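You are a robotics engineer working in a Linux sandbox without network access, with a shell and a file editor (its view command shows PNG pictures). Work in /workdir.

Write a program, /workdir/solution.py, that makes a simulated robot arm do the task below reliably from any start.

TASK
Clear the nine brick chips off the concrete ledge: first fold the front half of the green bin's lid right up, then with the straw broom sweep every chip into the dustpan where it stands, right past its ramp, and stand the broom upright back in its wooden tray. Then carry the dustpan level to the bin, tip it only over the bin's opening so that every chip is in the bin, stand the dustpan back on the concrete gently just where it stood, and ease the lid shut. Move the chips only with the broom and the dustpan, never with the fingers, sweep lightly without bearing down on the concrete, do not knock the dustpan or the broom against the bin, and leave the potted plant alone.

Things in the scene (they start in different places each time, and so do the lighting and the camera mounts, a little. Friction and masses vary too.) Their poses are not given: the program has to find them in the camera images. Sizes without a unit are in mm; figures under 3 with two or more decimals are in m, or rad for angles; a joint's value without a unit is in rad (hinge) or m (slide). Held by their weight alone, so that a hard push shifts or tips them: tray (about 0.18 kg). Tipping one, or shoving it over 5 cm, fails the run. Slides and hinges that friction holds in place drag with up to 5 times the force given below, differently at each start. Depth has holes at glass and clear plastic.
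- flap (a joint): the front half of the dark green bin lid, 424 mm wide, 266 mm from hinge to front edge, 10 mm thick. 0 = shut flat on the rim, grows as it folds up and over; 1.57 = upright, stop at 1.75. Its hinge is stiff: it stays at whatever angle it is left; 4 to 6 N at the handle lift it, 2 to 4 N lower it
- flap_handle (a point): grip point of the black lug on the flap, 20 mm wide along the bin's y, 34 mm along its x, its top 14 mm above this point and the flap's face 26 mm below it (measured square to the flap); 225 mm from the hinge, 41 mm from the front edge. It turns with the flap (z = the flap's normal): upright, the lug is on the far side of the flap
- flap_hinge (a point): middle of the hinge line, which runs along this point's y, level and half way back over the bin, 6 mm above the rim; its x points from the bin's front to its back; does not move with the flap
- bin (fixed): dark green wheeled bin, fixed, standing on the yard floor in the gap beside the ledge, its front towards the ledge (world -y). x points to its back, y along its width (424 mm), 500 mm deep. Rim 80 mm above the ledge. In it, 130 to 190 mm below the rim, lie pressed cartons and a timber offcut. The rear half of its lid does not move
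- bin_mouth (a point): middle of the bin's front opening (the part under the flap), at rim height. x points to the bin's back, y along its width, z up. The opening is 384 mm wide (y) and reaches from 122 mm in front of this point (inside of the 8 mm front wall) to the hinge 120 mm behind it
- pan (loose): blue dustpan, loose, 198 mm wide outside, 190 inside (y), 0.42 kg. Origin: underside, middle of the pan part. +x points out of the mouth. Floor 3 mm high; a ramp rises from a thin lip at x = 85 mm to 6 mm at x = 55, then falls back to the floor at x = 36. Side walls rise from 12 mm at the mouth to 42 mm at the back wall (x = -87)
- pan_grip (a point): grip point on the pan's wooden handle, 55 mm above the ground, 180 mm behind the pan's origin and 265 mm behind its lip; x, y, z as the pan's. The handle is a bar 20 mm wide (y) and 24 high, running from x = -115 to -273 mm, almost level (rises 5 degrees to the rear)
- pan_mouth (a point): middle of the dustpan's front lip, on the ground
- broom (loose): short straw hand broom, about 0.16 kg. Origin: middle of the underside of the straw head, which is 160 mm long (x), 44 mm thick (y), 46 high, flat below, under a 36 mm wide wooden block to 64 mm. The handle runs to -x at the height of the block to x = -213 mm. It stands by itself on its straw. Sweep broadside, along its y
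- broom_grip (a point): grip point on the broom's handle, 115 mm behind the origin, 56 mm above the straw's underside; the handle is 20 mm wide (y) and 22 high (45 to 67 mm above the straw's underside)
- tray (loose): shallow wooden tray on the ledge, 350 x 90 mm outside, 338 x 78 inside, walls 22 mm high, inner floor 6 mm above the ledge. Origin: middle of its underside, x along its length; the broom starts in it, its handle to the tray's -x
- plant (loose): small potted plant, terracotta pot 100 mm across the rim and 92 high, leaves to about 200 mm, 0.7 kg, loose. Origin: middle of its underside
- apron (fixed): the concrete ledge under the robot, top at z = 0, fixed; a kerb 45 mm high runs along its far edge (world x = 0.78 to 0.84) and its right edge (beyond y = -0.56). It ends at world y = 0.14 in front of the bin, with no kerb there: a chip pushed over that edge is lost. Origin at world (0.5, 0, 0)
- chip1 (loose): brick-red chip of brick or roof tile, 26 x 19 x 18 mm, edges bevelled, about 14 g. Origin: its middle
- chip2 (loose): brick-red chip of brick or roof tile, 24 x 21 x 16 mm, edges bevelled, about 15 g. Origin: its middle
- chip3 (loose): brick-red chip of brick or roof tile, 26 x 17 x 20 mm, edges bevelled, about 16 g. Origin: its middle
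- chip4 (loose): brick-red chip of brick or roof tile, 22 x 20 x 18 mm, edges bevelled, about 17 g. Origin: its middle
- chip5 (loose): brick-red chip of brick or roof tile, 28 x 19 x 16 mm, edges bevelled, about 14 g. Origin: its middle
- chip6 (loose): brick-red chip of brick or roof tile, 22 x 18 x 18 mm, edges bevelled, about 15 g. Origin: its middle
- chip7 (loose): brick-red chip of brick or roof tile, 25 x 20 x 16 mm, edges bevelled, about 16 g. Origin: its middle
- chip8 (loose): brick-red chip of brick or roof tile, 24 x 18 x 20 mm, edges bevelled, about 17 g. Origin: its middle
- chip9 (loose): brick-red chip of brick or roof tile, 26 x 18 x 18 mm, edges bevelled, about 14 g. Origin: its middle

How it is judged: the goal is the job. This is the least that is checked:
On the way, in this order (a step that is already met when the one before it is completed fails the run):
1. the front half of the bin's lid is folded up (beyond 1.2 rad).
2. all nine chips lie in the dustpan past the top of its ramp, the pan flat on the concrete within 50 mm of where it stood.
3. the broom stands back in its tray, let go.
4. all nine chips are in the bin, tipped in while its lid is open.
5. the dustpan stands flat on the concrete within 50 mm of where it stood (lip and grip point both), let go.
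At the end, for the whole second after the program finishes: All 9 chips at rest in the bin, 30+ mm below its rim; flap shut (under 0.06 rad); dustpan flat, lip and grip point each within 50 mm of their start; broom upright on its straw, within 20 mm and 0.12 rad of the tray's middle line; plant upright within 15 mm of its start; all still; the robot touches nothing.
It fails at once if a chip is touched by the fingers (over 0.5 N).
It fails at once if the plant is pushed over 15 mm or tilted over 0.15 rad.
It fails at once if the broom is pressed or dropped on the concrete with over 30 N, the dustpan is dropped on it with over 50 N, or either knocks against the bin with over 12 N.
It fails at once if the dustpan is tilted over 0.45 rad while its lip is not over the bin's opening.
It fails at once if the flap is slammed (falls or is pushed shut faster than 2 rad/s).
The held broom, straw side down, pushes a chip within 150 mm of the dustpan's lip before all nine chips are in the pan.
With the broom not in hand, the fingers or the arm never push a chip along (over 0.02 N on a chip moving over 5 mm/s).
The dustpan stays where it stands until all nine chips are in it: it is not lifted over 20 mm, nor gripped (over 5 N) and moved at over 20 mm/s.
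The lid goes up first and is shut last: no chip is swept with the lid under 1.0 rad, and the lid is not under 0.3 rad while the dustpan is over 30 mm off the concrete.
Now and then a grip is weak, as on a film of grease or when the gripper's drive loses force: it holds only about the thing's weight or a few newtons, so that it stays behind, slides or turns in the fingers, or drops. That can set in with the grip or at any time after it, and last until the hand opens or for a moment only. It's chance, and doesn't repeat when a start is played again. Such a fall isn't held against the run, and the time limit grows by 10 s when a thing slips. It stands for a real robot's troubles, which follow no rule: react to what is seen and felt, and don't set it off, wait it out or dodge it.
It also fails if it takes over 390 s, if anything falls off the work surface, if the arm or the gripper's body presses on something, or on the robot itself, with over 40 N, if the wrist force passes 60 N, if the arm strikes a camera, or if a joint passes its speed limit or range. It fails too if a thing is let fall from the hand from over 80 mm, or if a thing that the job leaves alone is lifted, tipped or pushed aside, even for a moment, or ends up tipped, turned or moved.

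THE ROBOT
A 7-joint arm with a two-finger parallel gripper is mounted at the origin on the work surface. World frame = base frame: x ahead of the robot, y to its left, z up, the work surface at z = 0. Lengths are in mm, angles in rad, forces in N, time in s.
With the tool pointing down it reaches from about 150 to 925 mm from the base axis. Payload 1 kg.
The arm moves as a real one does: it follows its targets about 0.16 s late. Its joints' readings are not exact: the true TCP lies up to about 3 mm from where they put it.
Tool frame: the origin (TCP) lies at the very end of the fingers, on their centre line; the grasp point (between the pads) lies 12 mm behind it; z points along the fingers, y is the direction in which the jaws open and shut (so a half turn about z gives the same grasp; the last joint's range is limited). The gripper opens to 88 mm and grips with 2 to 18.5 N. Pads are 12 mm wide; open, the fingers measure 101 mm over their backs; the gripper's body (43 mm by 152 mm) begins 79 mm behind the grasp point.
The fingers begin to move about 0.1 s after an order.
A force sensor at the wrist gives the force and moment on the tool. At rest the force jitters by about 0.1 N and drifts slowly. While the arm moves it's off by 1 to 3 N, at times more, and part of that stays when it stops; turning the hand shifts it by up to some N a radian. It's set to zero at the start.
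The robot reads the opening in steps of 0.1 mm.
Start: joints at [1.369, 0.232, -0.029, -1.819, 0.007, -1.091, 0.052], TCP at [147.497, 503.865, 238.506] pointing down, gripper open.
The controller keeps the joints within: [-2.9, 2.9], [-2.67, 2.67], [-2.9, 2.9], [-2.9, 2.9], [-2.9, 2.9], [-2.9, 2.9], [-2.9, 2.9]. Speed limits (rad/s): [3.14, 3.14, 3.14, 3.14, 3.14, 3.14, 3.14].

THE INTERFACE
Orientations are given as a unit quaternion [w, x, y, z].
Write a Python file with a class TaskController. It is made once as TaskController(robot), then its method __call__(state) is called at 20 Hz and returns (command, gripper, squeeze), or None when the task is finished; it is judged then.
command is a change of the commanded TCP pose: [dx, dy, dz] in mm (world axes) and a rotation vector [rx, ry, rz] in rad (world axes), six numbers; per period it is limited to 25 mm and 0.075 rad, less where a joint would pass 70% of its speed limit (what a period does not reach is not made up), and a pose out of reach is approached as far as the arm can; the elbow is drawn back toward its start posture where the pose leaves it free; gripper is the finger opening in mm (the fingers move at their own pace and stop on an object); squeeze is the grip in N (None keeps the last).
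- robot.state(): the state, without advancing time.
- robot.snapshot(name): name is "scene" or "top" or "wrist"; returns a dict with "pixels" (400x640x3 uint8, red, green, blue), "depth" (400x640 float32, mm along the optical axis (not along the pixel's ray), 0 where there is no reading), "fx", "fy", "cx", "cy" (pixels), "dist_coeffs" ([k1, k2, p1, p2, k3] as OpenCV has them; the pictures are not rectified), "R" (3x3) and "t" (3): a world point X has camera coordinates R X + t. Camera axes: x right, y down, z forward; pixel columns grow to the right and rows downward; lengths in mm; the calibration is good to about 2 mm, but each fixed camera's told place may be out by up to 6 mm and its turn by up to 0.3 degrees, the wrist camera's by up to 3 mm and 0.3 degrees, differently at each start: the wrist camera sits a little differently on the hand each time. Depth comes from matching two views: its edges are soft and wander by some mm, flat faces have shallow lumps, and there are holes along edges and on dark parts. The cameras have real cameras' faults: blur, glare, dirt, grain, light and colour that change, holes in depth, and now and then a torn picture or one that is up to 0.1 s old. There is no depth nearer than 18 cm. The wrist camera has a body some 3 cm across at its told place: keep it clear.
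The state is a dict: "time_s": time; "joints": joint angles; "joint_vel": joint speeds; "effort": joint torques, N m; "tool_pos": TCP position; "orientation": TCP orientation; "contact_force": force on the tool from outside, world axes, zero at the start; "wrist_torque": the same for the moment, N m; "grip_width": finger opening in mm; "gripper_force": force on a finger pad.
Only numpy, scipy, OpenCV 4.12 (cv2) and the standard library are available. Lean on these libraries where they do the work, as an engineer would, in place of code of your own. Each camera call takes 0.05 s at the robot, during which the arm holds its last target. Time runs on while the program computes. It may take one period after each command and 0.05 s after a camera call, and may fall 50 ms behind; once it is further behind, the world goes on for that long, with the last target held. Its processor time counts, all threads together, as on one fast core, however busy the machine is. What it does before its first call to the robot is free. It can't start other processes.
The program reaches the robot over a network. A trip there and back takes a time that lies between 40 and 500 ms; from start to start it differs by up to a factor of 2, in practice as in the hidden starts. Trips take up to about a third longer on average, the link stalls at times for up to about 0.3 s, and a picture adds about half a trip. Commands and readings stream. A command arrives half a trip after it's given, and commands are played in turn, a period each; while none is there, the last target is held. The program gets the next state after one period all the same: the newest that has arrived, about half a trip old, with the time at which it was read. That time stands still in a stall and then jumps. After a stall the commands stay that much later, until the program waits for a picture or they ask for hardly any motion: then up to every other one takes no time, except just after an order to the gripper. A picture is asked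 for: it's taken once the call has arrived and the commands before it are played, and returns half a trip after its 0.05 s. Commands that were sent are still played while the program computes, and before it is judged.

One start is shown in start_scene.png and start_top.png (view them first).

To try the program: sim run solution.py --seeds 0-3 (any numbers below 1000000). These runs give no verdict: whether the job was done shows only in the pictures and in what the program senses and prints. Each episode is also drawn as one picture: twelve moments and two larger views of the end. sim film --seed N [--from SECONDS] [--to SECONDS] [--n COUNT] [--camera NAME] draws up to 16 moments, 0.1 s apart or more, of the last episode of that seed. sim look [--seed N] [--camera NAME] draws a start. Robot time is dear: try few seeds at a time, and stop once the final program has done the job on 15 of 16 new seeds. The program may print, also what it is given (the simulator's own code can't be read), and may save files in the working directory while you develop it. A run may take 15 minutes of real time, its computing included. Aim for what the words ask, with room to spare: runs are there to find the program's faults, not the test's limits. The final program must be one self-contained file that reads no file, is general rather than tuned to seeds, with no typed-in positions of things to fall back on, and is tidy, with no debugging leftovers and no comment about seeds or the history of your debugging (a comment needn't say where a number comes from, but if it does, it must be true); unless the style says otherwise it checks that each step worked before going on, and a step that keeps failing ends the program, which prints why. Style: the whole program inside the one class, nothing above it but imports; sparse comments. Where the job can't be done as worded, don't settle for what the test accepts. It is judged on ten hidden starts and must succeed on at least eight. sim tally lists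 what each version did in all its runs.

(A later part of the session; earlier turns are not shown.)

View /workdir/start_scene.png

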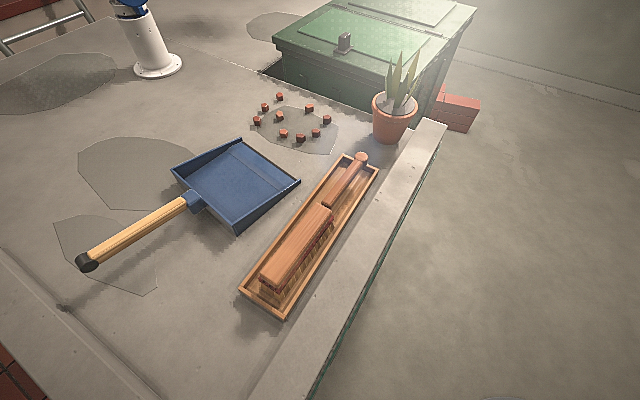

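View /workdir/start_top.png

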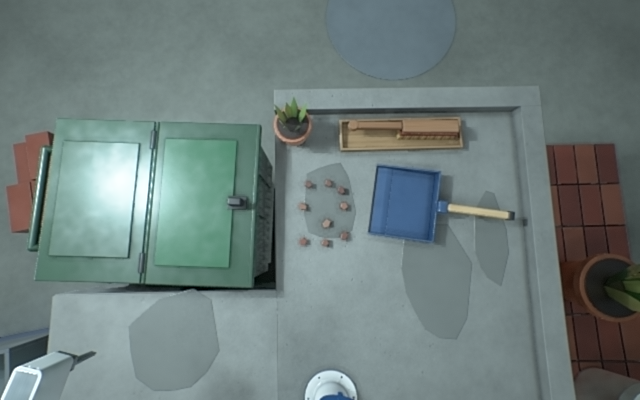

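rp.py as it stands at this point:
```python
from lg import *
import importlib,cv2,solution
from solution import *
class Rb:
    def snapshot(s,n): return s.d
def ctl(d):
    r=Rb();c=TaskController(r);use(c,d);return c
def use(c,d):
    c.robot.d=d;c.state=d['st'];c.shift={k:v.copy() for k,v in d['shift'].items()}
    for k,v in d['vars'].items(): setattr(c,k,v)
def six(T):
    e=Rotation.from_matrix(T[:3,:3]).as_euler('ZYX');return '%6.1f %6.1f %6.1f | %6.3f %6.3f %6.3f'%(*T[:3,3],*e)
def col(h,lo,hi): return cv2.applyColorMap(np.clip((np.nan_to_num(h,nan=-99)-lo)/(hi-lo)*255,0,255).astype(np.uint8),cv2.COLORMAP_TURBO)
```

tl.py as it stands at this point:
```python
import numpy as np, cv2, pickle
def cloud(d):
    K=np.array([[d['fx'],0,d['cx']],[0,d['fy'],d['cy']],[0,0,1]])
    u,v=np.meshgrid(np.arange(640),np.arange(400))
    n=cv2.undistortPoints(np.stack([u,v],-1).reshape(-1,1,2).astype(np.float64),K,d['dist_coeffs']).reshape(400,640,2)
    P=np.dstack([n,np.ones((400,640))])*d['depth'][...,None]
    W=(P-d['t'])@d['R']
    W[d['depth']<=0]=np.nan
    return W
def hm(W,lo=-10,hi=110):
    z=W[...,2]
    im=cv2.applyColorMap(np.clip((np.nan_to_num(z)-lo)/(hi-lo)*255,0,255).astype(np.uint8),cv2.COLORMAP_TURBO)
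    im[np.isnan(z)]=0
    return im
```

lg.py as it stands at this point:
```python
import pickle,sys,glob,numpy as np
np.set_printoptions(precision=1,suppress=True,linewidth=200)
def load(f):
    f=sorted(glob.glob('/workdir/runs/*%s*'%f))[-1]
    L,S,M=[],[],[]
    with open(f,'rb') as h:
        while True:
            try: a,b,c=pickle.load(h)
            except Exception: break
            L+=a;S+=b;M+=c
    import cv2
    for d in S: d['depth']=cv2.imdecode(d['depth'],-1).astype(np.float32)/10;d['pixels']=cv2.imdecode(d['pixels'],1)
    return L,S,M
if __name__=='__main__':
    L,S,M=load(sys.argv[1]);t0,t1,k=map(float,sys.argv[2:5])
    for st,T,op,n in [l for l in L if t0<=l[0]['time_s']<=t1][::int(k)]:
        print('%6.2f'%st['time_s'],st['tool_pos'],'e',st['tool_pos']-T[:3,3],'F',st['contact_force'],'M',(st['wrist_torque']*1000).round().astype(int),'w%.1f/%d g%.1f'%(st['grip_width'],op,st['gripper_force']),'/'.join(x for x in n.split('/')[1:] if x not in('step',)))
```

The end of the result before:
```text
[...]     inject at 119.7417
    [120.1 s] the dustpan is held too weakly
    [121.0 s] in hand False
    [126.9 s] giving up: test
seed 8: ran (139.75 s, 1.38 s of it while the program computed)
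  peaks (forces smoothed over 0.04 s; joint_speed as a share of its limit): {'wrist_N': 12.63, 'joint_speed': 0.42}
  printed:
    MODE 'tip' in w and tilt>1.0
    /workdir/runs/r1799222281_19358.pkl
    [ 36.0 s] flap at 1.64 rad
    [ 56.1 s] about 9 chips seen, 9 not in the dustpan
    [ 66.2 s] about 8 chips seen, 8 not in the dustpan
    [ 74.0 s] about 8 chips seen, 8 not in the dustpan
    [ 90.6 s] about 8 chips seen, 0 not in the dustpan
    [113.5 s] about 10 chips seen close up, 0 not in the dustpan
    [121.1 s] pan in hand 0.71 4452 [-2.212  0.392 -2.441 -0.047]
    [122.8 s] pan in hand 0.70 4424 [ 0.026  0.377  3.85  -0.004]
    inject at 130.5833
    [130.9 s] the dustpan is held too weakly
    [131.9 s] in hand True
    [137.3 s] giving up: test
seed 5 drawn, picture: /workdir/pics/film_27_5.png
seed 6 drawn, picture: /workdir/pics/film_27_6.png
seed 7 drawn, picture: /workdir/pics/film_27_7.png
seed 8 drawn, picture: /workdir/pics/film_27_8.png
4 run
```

```bash
cd /workdir; cat > t4.py <<'E'
from rp import *
ims=[]
for k in ('19359','19360','19358'):
    L,S,M=load(k)
    ims.append(np.hstack([d['pixels'][...,::-1] for d in S[-3:]]))
L,S,M=load('19357');d=[d for d in S if d['st']['time_s']<100.7][-1];c=ctl(d);p=c.cloud('wrist');ch=c.find_chips([p],c.broom);print(c.local(c.pan,ch),ch,six(c.pan),six(c.tray))
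h,xy=c.height_map(p[p[:,3]>0],2.,2.5);im=col(h,-5,25)
for q in ch: cv2.circle(im,(int((q[1]-xy[0,0,1])/2),int((q[0]-xy[0,0,0])/2)),3,(255,255,255))
from tl import cloud,hm
ims.append(np.hstack([d['pixels'][...,::-1],hm(cloud(d),-10,40),cv2.resize(im[100:330,30:398],(640,400))]))
cv2.imwrite('v.png',np.vstack(ims))
E
python3 t4.py; python3 lg.py 19357 226 230 3 | cut -c1-170;  python3 lg.py 19358 130 133 3 | cut -c1-170; python3 lg.py 19360 90 101 6 | cut -c1-170
```

View /workdir/v.png

```text
[[ -27.4  -45.6]
 [ -15.9   43.1]
 [ -10.   -33.6]
 [  -9.5  -56.7]
 [ -19.9  -14.1]
 [ -11.5    6.8]
 [ -19.9   55.7]
 [  -7.7   27.4]
 [  -8.5   68.6]
 [  -0.9  -82.5]
 [-220.  -176.3]
 [-226.1 -211.4]] [[ 536.1 -228.9]
 [ 446.6 -226.7]
 [ 522.3 -212.9]
 [ 545.3 -210. ]
 [ 503.9 -224.7]
 [ 482.3 -218.6]
 [ 434.6 -232. ]
 [ 461.4 -216.9]
 [ 420.5 -222. ]
 [ 570.  -198.7]
 [ 686.  -407. ]
 [ 721.6 -409.4]]  487.9 -206.4    0.0 |  1.675  0.000  0.000  709.6 -218.6    0.0 | -1.628  0.000  0.000
226.01 [ 708.7 -262.2   60.5] e [-0.1  0.1  6.5] F [ 0.3 -0.8 -0.3] M [-29 -18 -29] w70.0/70 g0.0 sweep/take_broom/grip/settle/rest
226.12 [ 708.7 -262.3   56.7] e [-0.   0.   2.7] F [ 0.4 -0.5  0. ] M [-27 -17 -19] w70.0/70 g0.0 sweep/take_broom/grip/settle/rest
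226.32 [ 708.8 -262.3   54.3] e [ 0.1 -0.   0.3] F [ 0.6 -0.7 -0.1] M [-36  -9 -28] w70.0/70 g0.0 sweep/take_broom/grip/settle/rest
226.46 [ 708.8 -262.3   53.8] e [ 0.1 -0.  -0.2] F [ 0.2 -0.7 -0.1] M [-30 -28 -29] w70.0/0 g0.0 sweep/take_broom/grip/fingers
226.60 [ 708.7 -262.3   53.4] e [-0.   0.  -0.6] F [ 0.4 -0.6 -0.2] M [-30  -6 -18] w70.0/0 g0.0 sweep/take_broom/grip/fingers
226.76 [ 708.6 -262.2   52.9] e [-0.1  0.1 -1.1] F [ 0.5 -0.5 -0.2] M [-27 -18 -34] w70.0/0 g0.0 sweep/take_broom/grip/fingers
226.90 [ 708.6 -262.2   53.2] e [-0.1  0.1 -0.8] F [ 0.1 -0.6 -0.3] M [-31 -23 -29] w70.0/0 g0.0 sweep/take_broom/grip/fingers
227.07 [ 708.8 -262.3   53.8] e [ 0.   0.  -0.2] F [ 0.1 -0.6 -0.1] M [-39   1 -23] w48.2/0 g0.0 sweep/take_broom/grip/fingers
227.22 [ 708.8 -262.3   53.8] e [ 0.1 -0.  -0.2] F [ 0.  -1.  -0.4] M [-59 -21 -28] w35.9/0 g12.0 sweep/take_broom/grip/fingers
227.37 [ 708.8 -262.3   53.8] e [ 0.1 -0.  -0.7] F [ 0.2 -0.8 -0.5] M [-57 -23 -39] w35.9/0 g12.0 sweep/take_broom/carry/move/follow
227.51 [ 708.8 -262.3   53.9] e [ 0.1 -0.  -5.6] F [ 0.2 -0.9 -0.8] M [-72 -39 -17] w35.9/0 g12.0 sweep/take_broom/carry/move/follow
227.67 [ 708.8 -262.3   53.9] e [  0.1   0.  -15.3] F [ 0.1 -1.  -0.8] M [-88 -52 -27] w35.9/0 g12.0 sweep/take_broom/carry/move/follow
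227.78 [ 708.8 -262.3   53.9] e [  0.    0.  -28.3] F [ 0.4 -1.  -1.2] M [-64 -43 -19] w35.9/0 g12.0 sweep/take_broom/carry/move/follow
227.94 [ 708.4 -262.    55.3] e [ -0.3   0.3 -39.4] F [ 0.6 -1.  -1.6] M [-51 -60 -44] w35.9/0 g12.0 sweep/take_broom/carry/move/follow
228.10 [ 707.5 -261.7   61.3] e [ -1.3   0.6 -41.4] F [ 0.1 -1.2 -1.5] M [-60   3 -36] w35.8/0 g12.0 sweep/take_broom/carry/move/follow
228.22 [ 708.4 -262.2   70.5] e [ -0.4   0.1 -35. ] F [-0.1 -0.9  0.8] M [-44   2 -35] w23.0/0 g0.0 sweep/recover_broom/rest
228.41 [ 709.  -262.5   87.2] e [  0.3  -0.2 -18.3] F [ 0.8 -0.9 -0. ] M [-40   2 -24] w0.5/0 g0.0 sweep/recover_broom/rest
228.56 [ 709.  -262.4   97.8] e [ 0.3 -0.1 -7.7] F [ 0.5 -1.1  0. ] M [-41 -14 -40] w0.5/0 g0.0 sweep/recover_broom/rest
228.71 [ 709.  -262.4  103.8] e [ 0.3 -0.1 -1.6] F [ 0.4 -0.1 -0.2] M [-36 -30 -33] w0.5/0 g0.0 sweep/recover_broom/rest
228.87 [ 708.8 -262.3  105.1] e [ 0.1  0.  -0.3] F [ 0.4 -0.4 -0. ] M [-16 -11 -18] w0.5/0 g0.0 sweep/recover_broom/rest
229.01 [ 708.8 -262.3  105.3] e [ 0.1  0.  -6.8] F [ 0.  -0.5 -0.1] M [-26 -24 -29] w0.5/0 g0.0 sweep/recover_broom/stand_clear/rise_to/move/follow
229.17 [ 708.9 -262.3  105.5] e [  0.2  -0.  -23. ] F [ 0.3 -0.4 -0. ] M [-33 -10 -31] w0.5/0 g0.0 sweep/recover_broom/stand_clear/rise_to/move/follow
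229.32 [ 709.1 -262.4  105.7] e [  0.3  -0.1 -46.8] F [ 0.  -0.4 -0.1] M [-27 -21 -14] w0.5/0 g0.0 sweep/recover_broom/stand_clear/rise_to/move/follow
229.47 [ 708.3 -262.1  107.6] e [ -0.4   0.2 -61.3] F [-0.   0.1 -0.5] M [-17 -28 -35] w0.5/0 g0.0 sweep/recover_broom/stand_clear/rise_to/move/follow
229.62 [ 708.3 -262.1  118.4] e [ -0.4   0.2 -57.1] F [ 0.2 -1.7 -0.3] M [-36 -11 -35] w0.5/0 g0.0 sweep/recover_broom/stand_clear/rise_to/move/follow
229.76 [ 708.8 -262.3  137.5] e [  0.1   0.  -44.5] F [-0.5  0.3 -0.2] M [-17 -19 -12] w0.5/70 g0.0 sweep/recover_broom/stand_clear/rise_to/move/follow
229.88 [ 709.3 -262.5  154.8] e [  0.6  -0.2 -43.5] F [-0.5 -0.7 -1.3] M [-41  -7 -28] w0.5/70 g0.0 sweep/recover_broom/stand_clear/rise_to/move/follow
130.04 [539.6 174.3 231.3] e [ -0.7 -38.8 -31.7] F [ 0.5 -0.7 -4.7] M [-1026   -65    19] w19.9/0 g19.8 empty_pan/tip/follow
130.18 [538.9 183.4 239.9] e [ -0.8 -42.6 -29.8] F [ 0.6 -0.8 -5.1] M [-955  -56   14] w19.9/0 g19.8 empty_pan/tip/follow
130.33 [538.1 194.9 249.3] e [ -0.9 -44.5 -26.2] F [ 0.2 -0.4 -6.2] M [-813  -30   29] w19.9/0 g19.8 empty_pan/tip/follow
130.49 [537.4 207.4 257.9] e [ -0.8 -46.  -22.3] F [-0.2  0.5 -5. ] M [-645  -35   22] w19.9/0 g19.8 empty_pan/tip/follow
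130.63 [536.7 219.3 264.9] e [ -0.8 -47.8 -18.8] F [-0.5 -0.5 -4.7] M [-478  -34   18] w19.9/0 g19.8 empty_pan/tip/follow
130.78 [536.  231.7 271.9] e [ -1.  -44.6 -13.6] F [ 0.1 -0.2 -3.8] M [-362  -40    2] w19.9/0 g19.5 empty_pan/tip/follow
130.94 [535.  246.9 278.7] e [ -1.8 -32.4  -7.3] F [-0.6 -0.2 -3. ] M [-180  -26    3] w20.0/0 g2.1 empty_pan/wait
131.07 [534.3 259.3 282.5] e [ -2.5 -20.   -3.5] F [-0.1  0.3 -4.2] M [-181  -28    9] w20.0/0 g2.0 empty_pan/wait
131.23 [533.5 272.3 285.5] e [-3.3 -7.  -0.5] F [-0.  -0.6 -3.6] M [-85 -16   7] w20.0/0 g2.0 empty_pan/wait
131.38 [534.1 279.3 286.7] e [-2.7 -0.   0.7] F [ 0.5  0.  -3.4] M [ 0 -9  9] w20.0/0 g2.0 empty_pan/wait
131.53 [535.6 279.4 286.3] e [-1.2  0.1  0.4] F [ 0.4 -0.3 -3.5] M [-30 -15  16] w20.0/0 g2.0 empty_pan/wait
131.64 [536.3 278.8 286.2] e [-0.5 -0.5  0.2] F [ 0.6 -0.  -3.9] M [-23   4   9] w20.0/0 g2.0 empty_pan/wait
131.84 [536.7 278.9 286.1] e [-0.1 -0.5  0.1] F [ 0.6  0.1 -3.8] M [-1  2 12] w20.0/0 g2.0 empty_pan/wait
132.52 [536.8 279.3 286. ] e [ 0.   0.  -3.3] F [ 0.4 -0.1 -3.6] M [-20  -3  -6] w20.0/0 g2.0 empty_pan/stand_clear/rise_to/move/follow
132.65 [536.8 279.3 286. ] e [  0.    0.  -16.4] F [ 0.5 -0.1 -3.8] M [-15 -11   4] w20.0/0 g2.0 empty_pan/stand_clear/rise_to/move/follow
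132.78 [536.9 279.3 286. ] e [  0.1  -0.  -39.3] F [ 0.6 -0.1 -3.8] M [-19 -11   6] w20.0/0 g2.0 empty_pan/stand_clear/rise_to/move/follow
132.97 [537.  279.4 287.7] e [  0.2   0.1 -57.4] F [ 0.8 -0.5 -3.9] M [-10  -8   4] w20.0/0 g2.0 empty_pan/stand_clear/rise_to/move/follow
 90.01 [ 521.1 -150.4  106. ] e [-91.8  47.8  -0. ] F [-0.4  0.6 -2.2] M [-14  21 -14] w35.9/0 g12.0 sweep/stow_broom/carry/move/follow
 90.32 [ 571.1 -175.5  105.8] e [-90.5  47.3  -0.2] F [-1.3  0.5 -2. ] M [-20  11  -7] w35.9/0 g12.0 sweep/stow_broom/carry/move/follow
 90.62 [ 619.9 -199.9  105.6] e [-84.4  44.4  -0.4] F [-0.6  0.2 -0.7] M [ -7  16 -22] w35.9/0 g12.0 sweep/stow_broom/carry/move/follow
 90.92 [ 670.1 -225.   105.4] e [-44.4  24.4   0.7] F [-2.   0.8 -1.8] M [-3 15 -6] w35.9/0 g12.0 sweep/stow_broom/carry/move/follow
 91.22 [ 706.1 -245.7  105.3] e [-8.3  3.7 14.6] F [-0.4 -1.8 -2.8] M [-29 -16 -12] w35.9/0 g12.0 sweep/stow_broom/carry/move/follow
 91.53 [ 714.7 -249.2  102.9] e [ 0.3  0.2 28.3] F [-0.7 -0.2 -1.9] M [ 0 21 -7] w35.9/0 g12.0 sweep/stow_broom/carry/move/follow
 91.79 [ 714.8 -249.5   89.9] e [ 0.3 -0.1 18.9] F [-0.5 -0.3 -1.6] M [-15  22 -17] w35.9/0 g12.0 sweep/stow_broom/set_down/carry/move/follow
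 92.11 [ 714.4 -249.4   74.1] e [-0.1 -0.   9.1] F [-0.5 -0.9 -2. ] M [  0  15 -22] w35.9/0 g12.0 sweep/stow_broom/set_down/carry/move/follow
 92.38 [ 714.3 -249.4   69.5] e [-0.1 -0.  10.5] F [-0.5 -0.4 -1.7] M [ -3  12 -16] w35.9/0 g12.0 sweep/stow_broom/set_down/carry/move/follow
 92.72 [ 714.6 -249.4   64.2] e [ 0.2 -0.   6.2] F [ 0.  -1.1 -2.1] M [ 11  16 -13] w35.9/0 g12.0 sweep/stow_broom/set_down/rest
 93.01 [ 714.7 -249.5   59.9] e [ 0.3 -0.1  1.9] F [-0.4 -0.3 -1.7] M [  8   7 -10] w35.9/0 g12.0 sweep/stow_broom/set_down/rest
 93.32 [ 714.3 -249.4   57. ] e [-0.1  0.  -1. ] F [-0.4 -0.  -2. ] M [  9  18 -12] w35.9/0 g12.0 sweep/stow_broom/set_down/rest
 93.62 [ 714.4 -249.4   57.5] e [-0.  -0.   0.2] F [-0.7 -0.6 -2.2] M [-2  5 -5] w35.9/0 g12.0 sweep/stow_broom/set_down/carry/move/follow
 93.89 [ 714.5 -249.4   58. ] e [ 0.1 -0.   2.7] F [-0.4 -0.6 -2.2] M [ -1  11 -11] w35.9/0 g12.0 sweep/stow_broom/set_down/carry/move/follow
 94.18 [ 714.5 -249.4   57.2] e [ 0.1 -0.   2.2] F [-0.5 -0.3 -2. ] M [ -3  19 -23] w35.9/0 g12.0 sweep/stow_broom/set_down/wait
 94.53 [ 714.5 -249.4   55.3] e [ 0.1 -0.   0.3] F [-0.6 -0.7 -2.1] M [ 6  9 -3] w35.9/0 g12.0 sweep/stow_broom/set_down/wait
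 94.82 [ 714.5 -249.4   55. ] e [ 0.1 -0.   0.1] F [-0.6 -1.  -2.3] M [ -2  14 -17] w35.9/0 g12.0 sweep/stow_broom/set_down/carry/move/follow
 95.12 [ 714.5 -249.4   55. ] e [ 0.1 -0.   1.4] F [-0.5 -1.  -2.2] M [ -7  16 -11] w35.9/0 g12.0 sweep/stow_broom/set_down/carry/move/follow
 95.41 [ 714.5 -249.4   54.7] e [ 0.1 -0.   1.2] F [-0.6 -1.1 -2. ] M [ -2  12 -20] w35.9/0 g12.0 sweep/stow_broom/set_down/wait
 95.72 [ 714.5 -249.4   53.8] e [ 0.1 -0.   0.3] F [-0.8 -0.7 -1.6] M [ -2  14 -15] w35.9/0 g12.0 sweep/stow_broom/set_down/wait
 96.01 [ 714.6 -249.4   53.8] e [ 0.2 -0.   0.3] F [-0.9 -0.4 -0.7] M [ 24  94 -11] w35.9/65 g12.0 sweep/stow_broom/set_down/fingers
 96.32 [ 714.6 -249.4   53.8] e [ 0.2 -0.   0.3] F [-1.  -0.4 -0.1] M [ 35 130 -17] w35.9/65 g12.0 sweep/stow_broom/set_down/fingers
 96.62 [ 714.9 -249.6   53.7] e [ 0.4 -0.2  0.2] F [-0.4 -0.8 -0.2] M [ -5  19 -10] w61.4/65 g0.0 sweep/stow_broom/set_down/fingers
 96.91 [ 714.7 -249.5   53.6] e [ 0.3 -0.1  0.1] F [-0.4 -0.9 -0.3] M [-14  18  -9] w65.0/65 g0.0 sweep/stow_broom/set_down/fingers
 97.18 [ 714.6 -249.4   53.5] e [  0.2  -0.  -24. ] F [-0.3 -0.7 -0.4] M [  0  20 -14] w65.0/70 g0.0 sweep/look_at_broom/rise_to/move/follow
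 97.53 [ 713.9 -249.2   55.4] e [ -0.5   0.2 -75.9] F [ 0.1 -0.4 -0.9] M [-13   3  -8] w69.2/70 g0.0 sweep/look_at_broom/rise_to/move/follow
 97.82 [ 714.  -249.2   85.4] e [ -0.4   0.2 -97.4] F [-0.3  0.1  0.2] M [-15   9 -15] w70.0/70 g0.0 sweep/look_at_broom/rise_to/move/follow
 98.11 [ 714.8 -249.5  138.2] e [  0.4  -0.6 -62.8] F [-2.  -1.6  0.5] M [-7 15 -9] w70.0/70 g0.0 sweep/look_at_broom/move/follow
 98.41 [ 715.  -249.5  186.1] e [  1.2 -14.4 -42.4] F [-0.5 -1.8 -0. ] M [-9  6 -6] w70.0/70 g0.0 sweep/look_at_broom/move/follow
 98.72 [ 713.7 -248.3  202.8] e [  0.4 -23.9 -47.2] F [-1.  -1.5 -1. ] M [-24  22 -17] w70.0/70 g0.0 sweep/look_at_broom/move/follow
 99.02 [ 713.9 -233.4  233.5] e [  0.5  -9.  -16.5] F [-0.9 -1.1 -0.1] M [-13  16 -18] w70.0/70 g0.0 sweep/look_at_broom/look/settle/rest
 99.31 [ 713.6 -224.6  249.4] e [ 0.3 -0.2 -0.6] F [-0.2 -0.9 -0.3] M [  2  14 -10] w70.0/70 g0.0 sweep/look_at_broom/look/settle/rest
100.98 [ 713.5 -224.4  250.1] e [ 1.7  0.1 -0. ] F [-0.4 -0.7 -0.3] M [-10  11 -10] w70.0/70 g0.0 sweep/look_at_pan/move/follow
```

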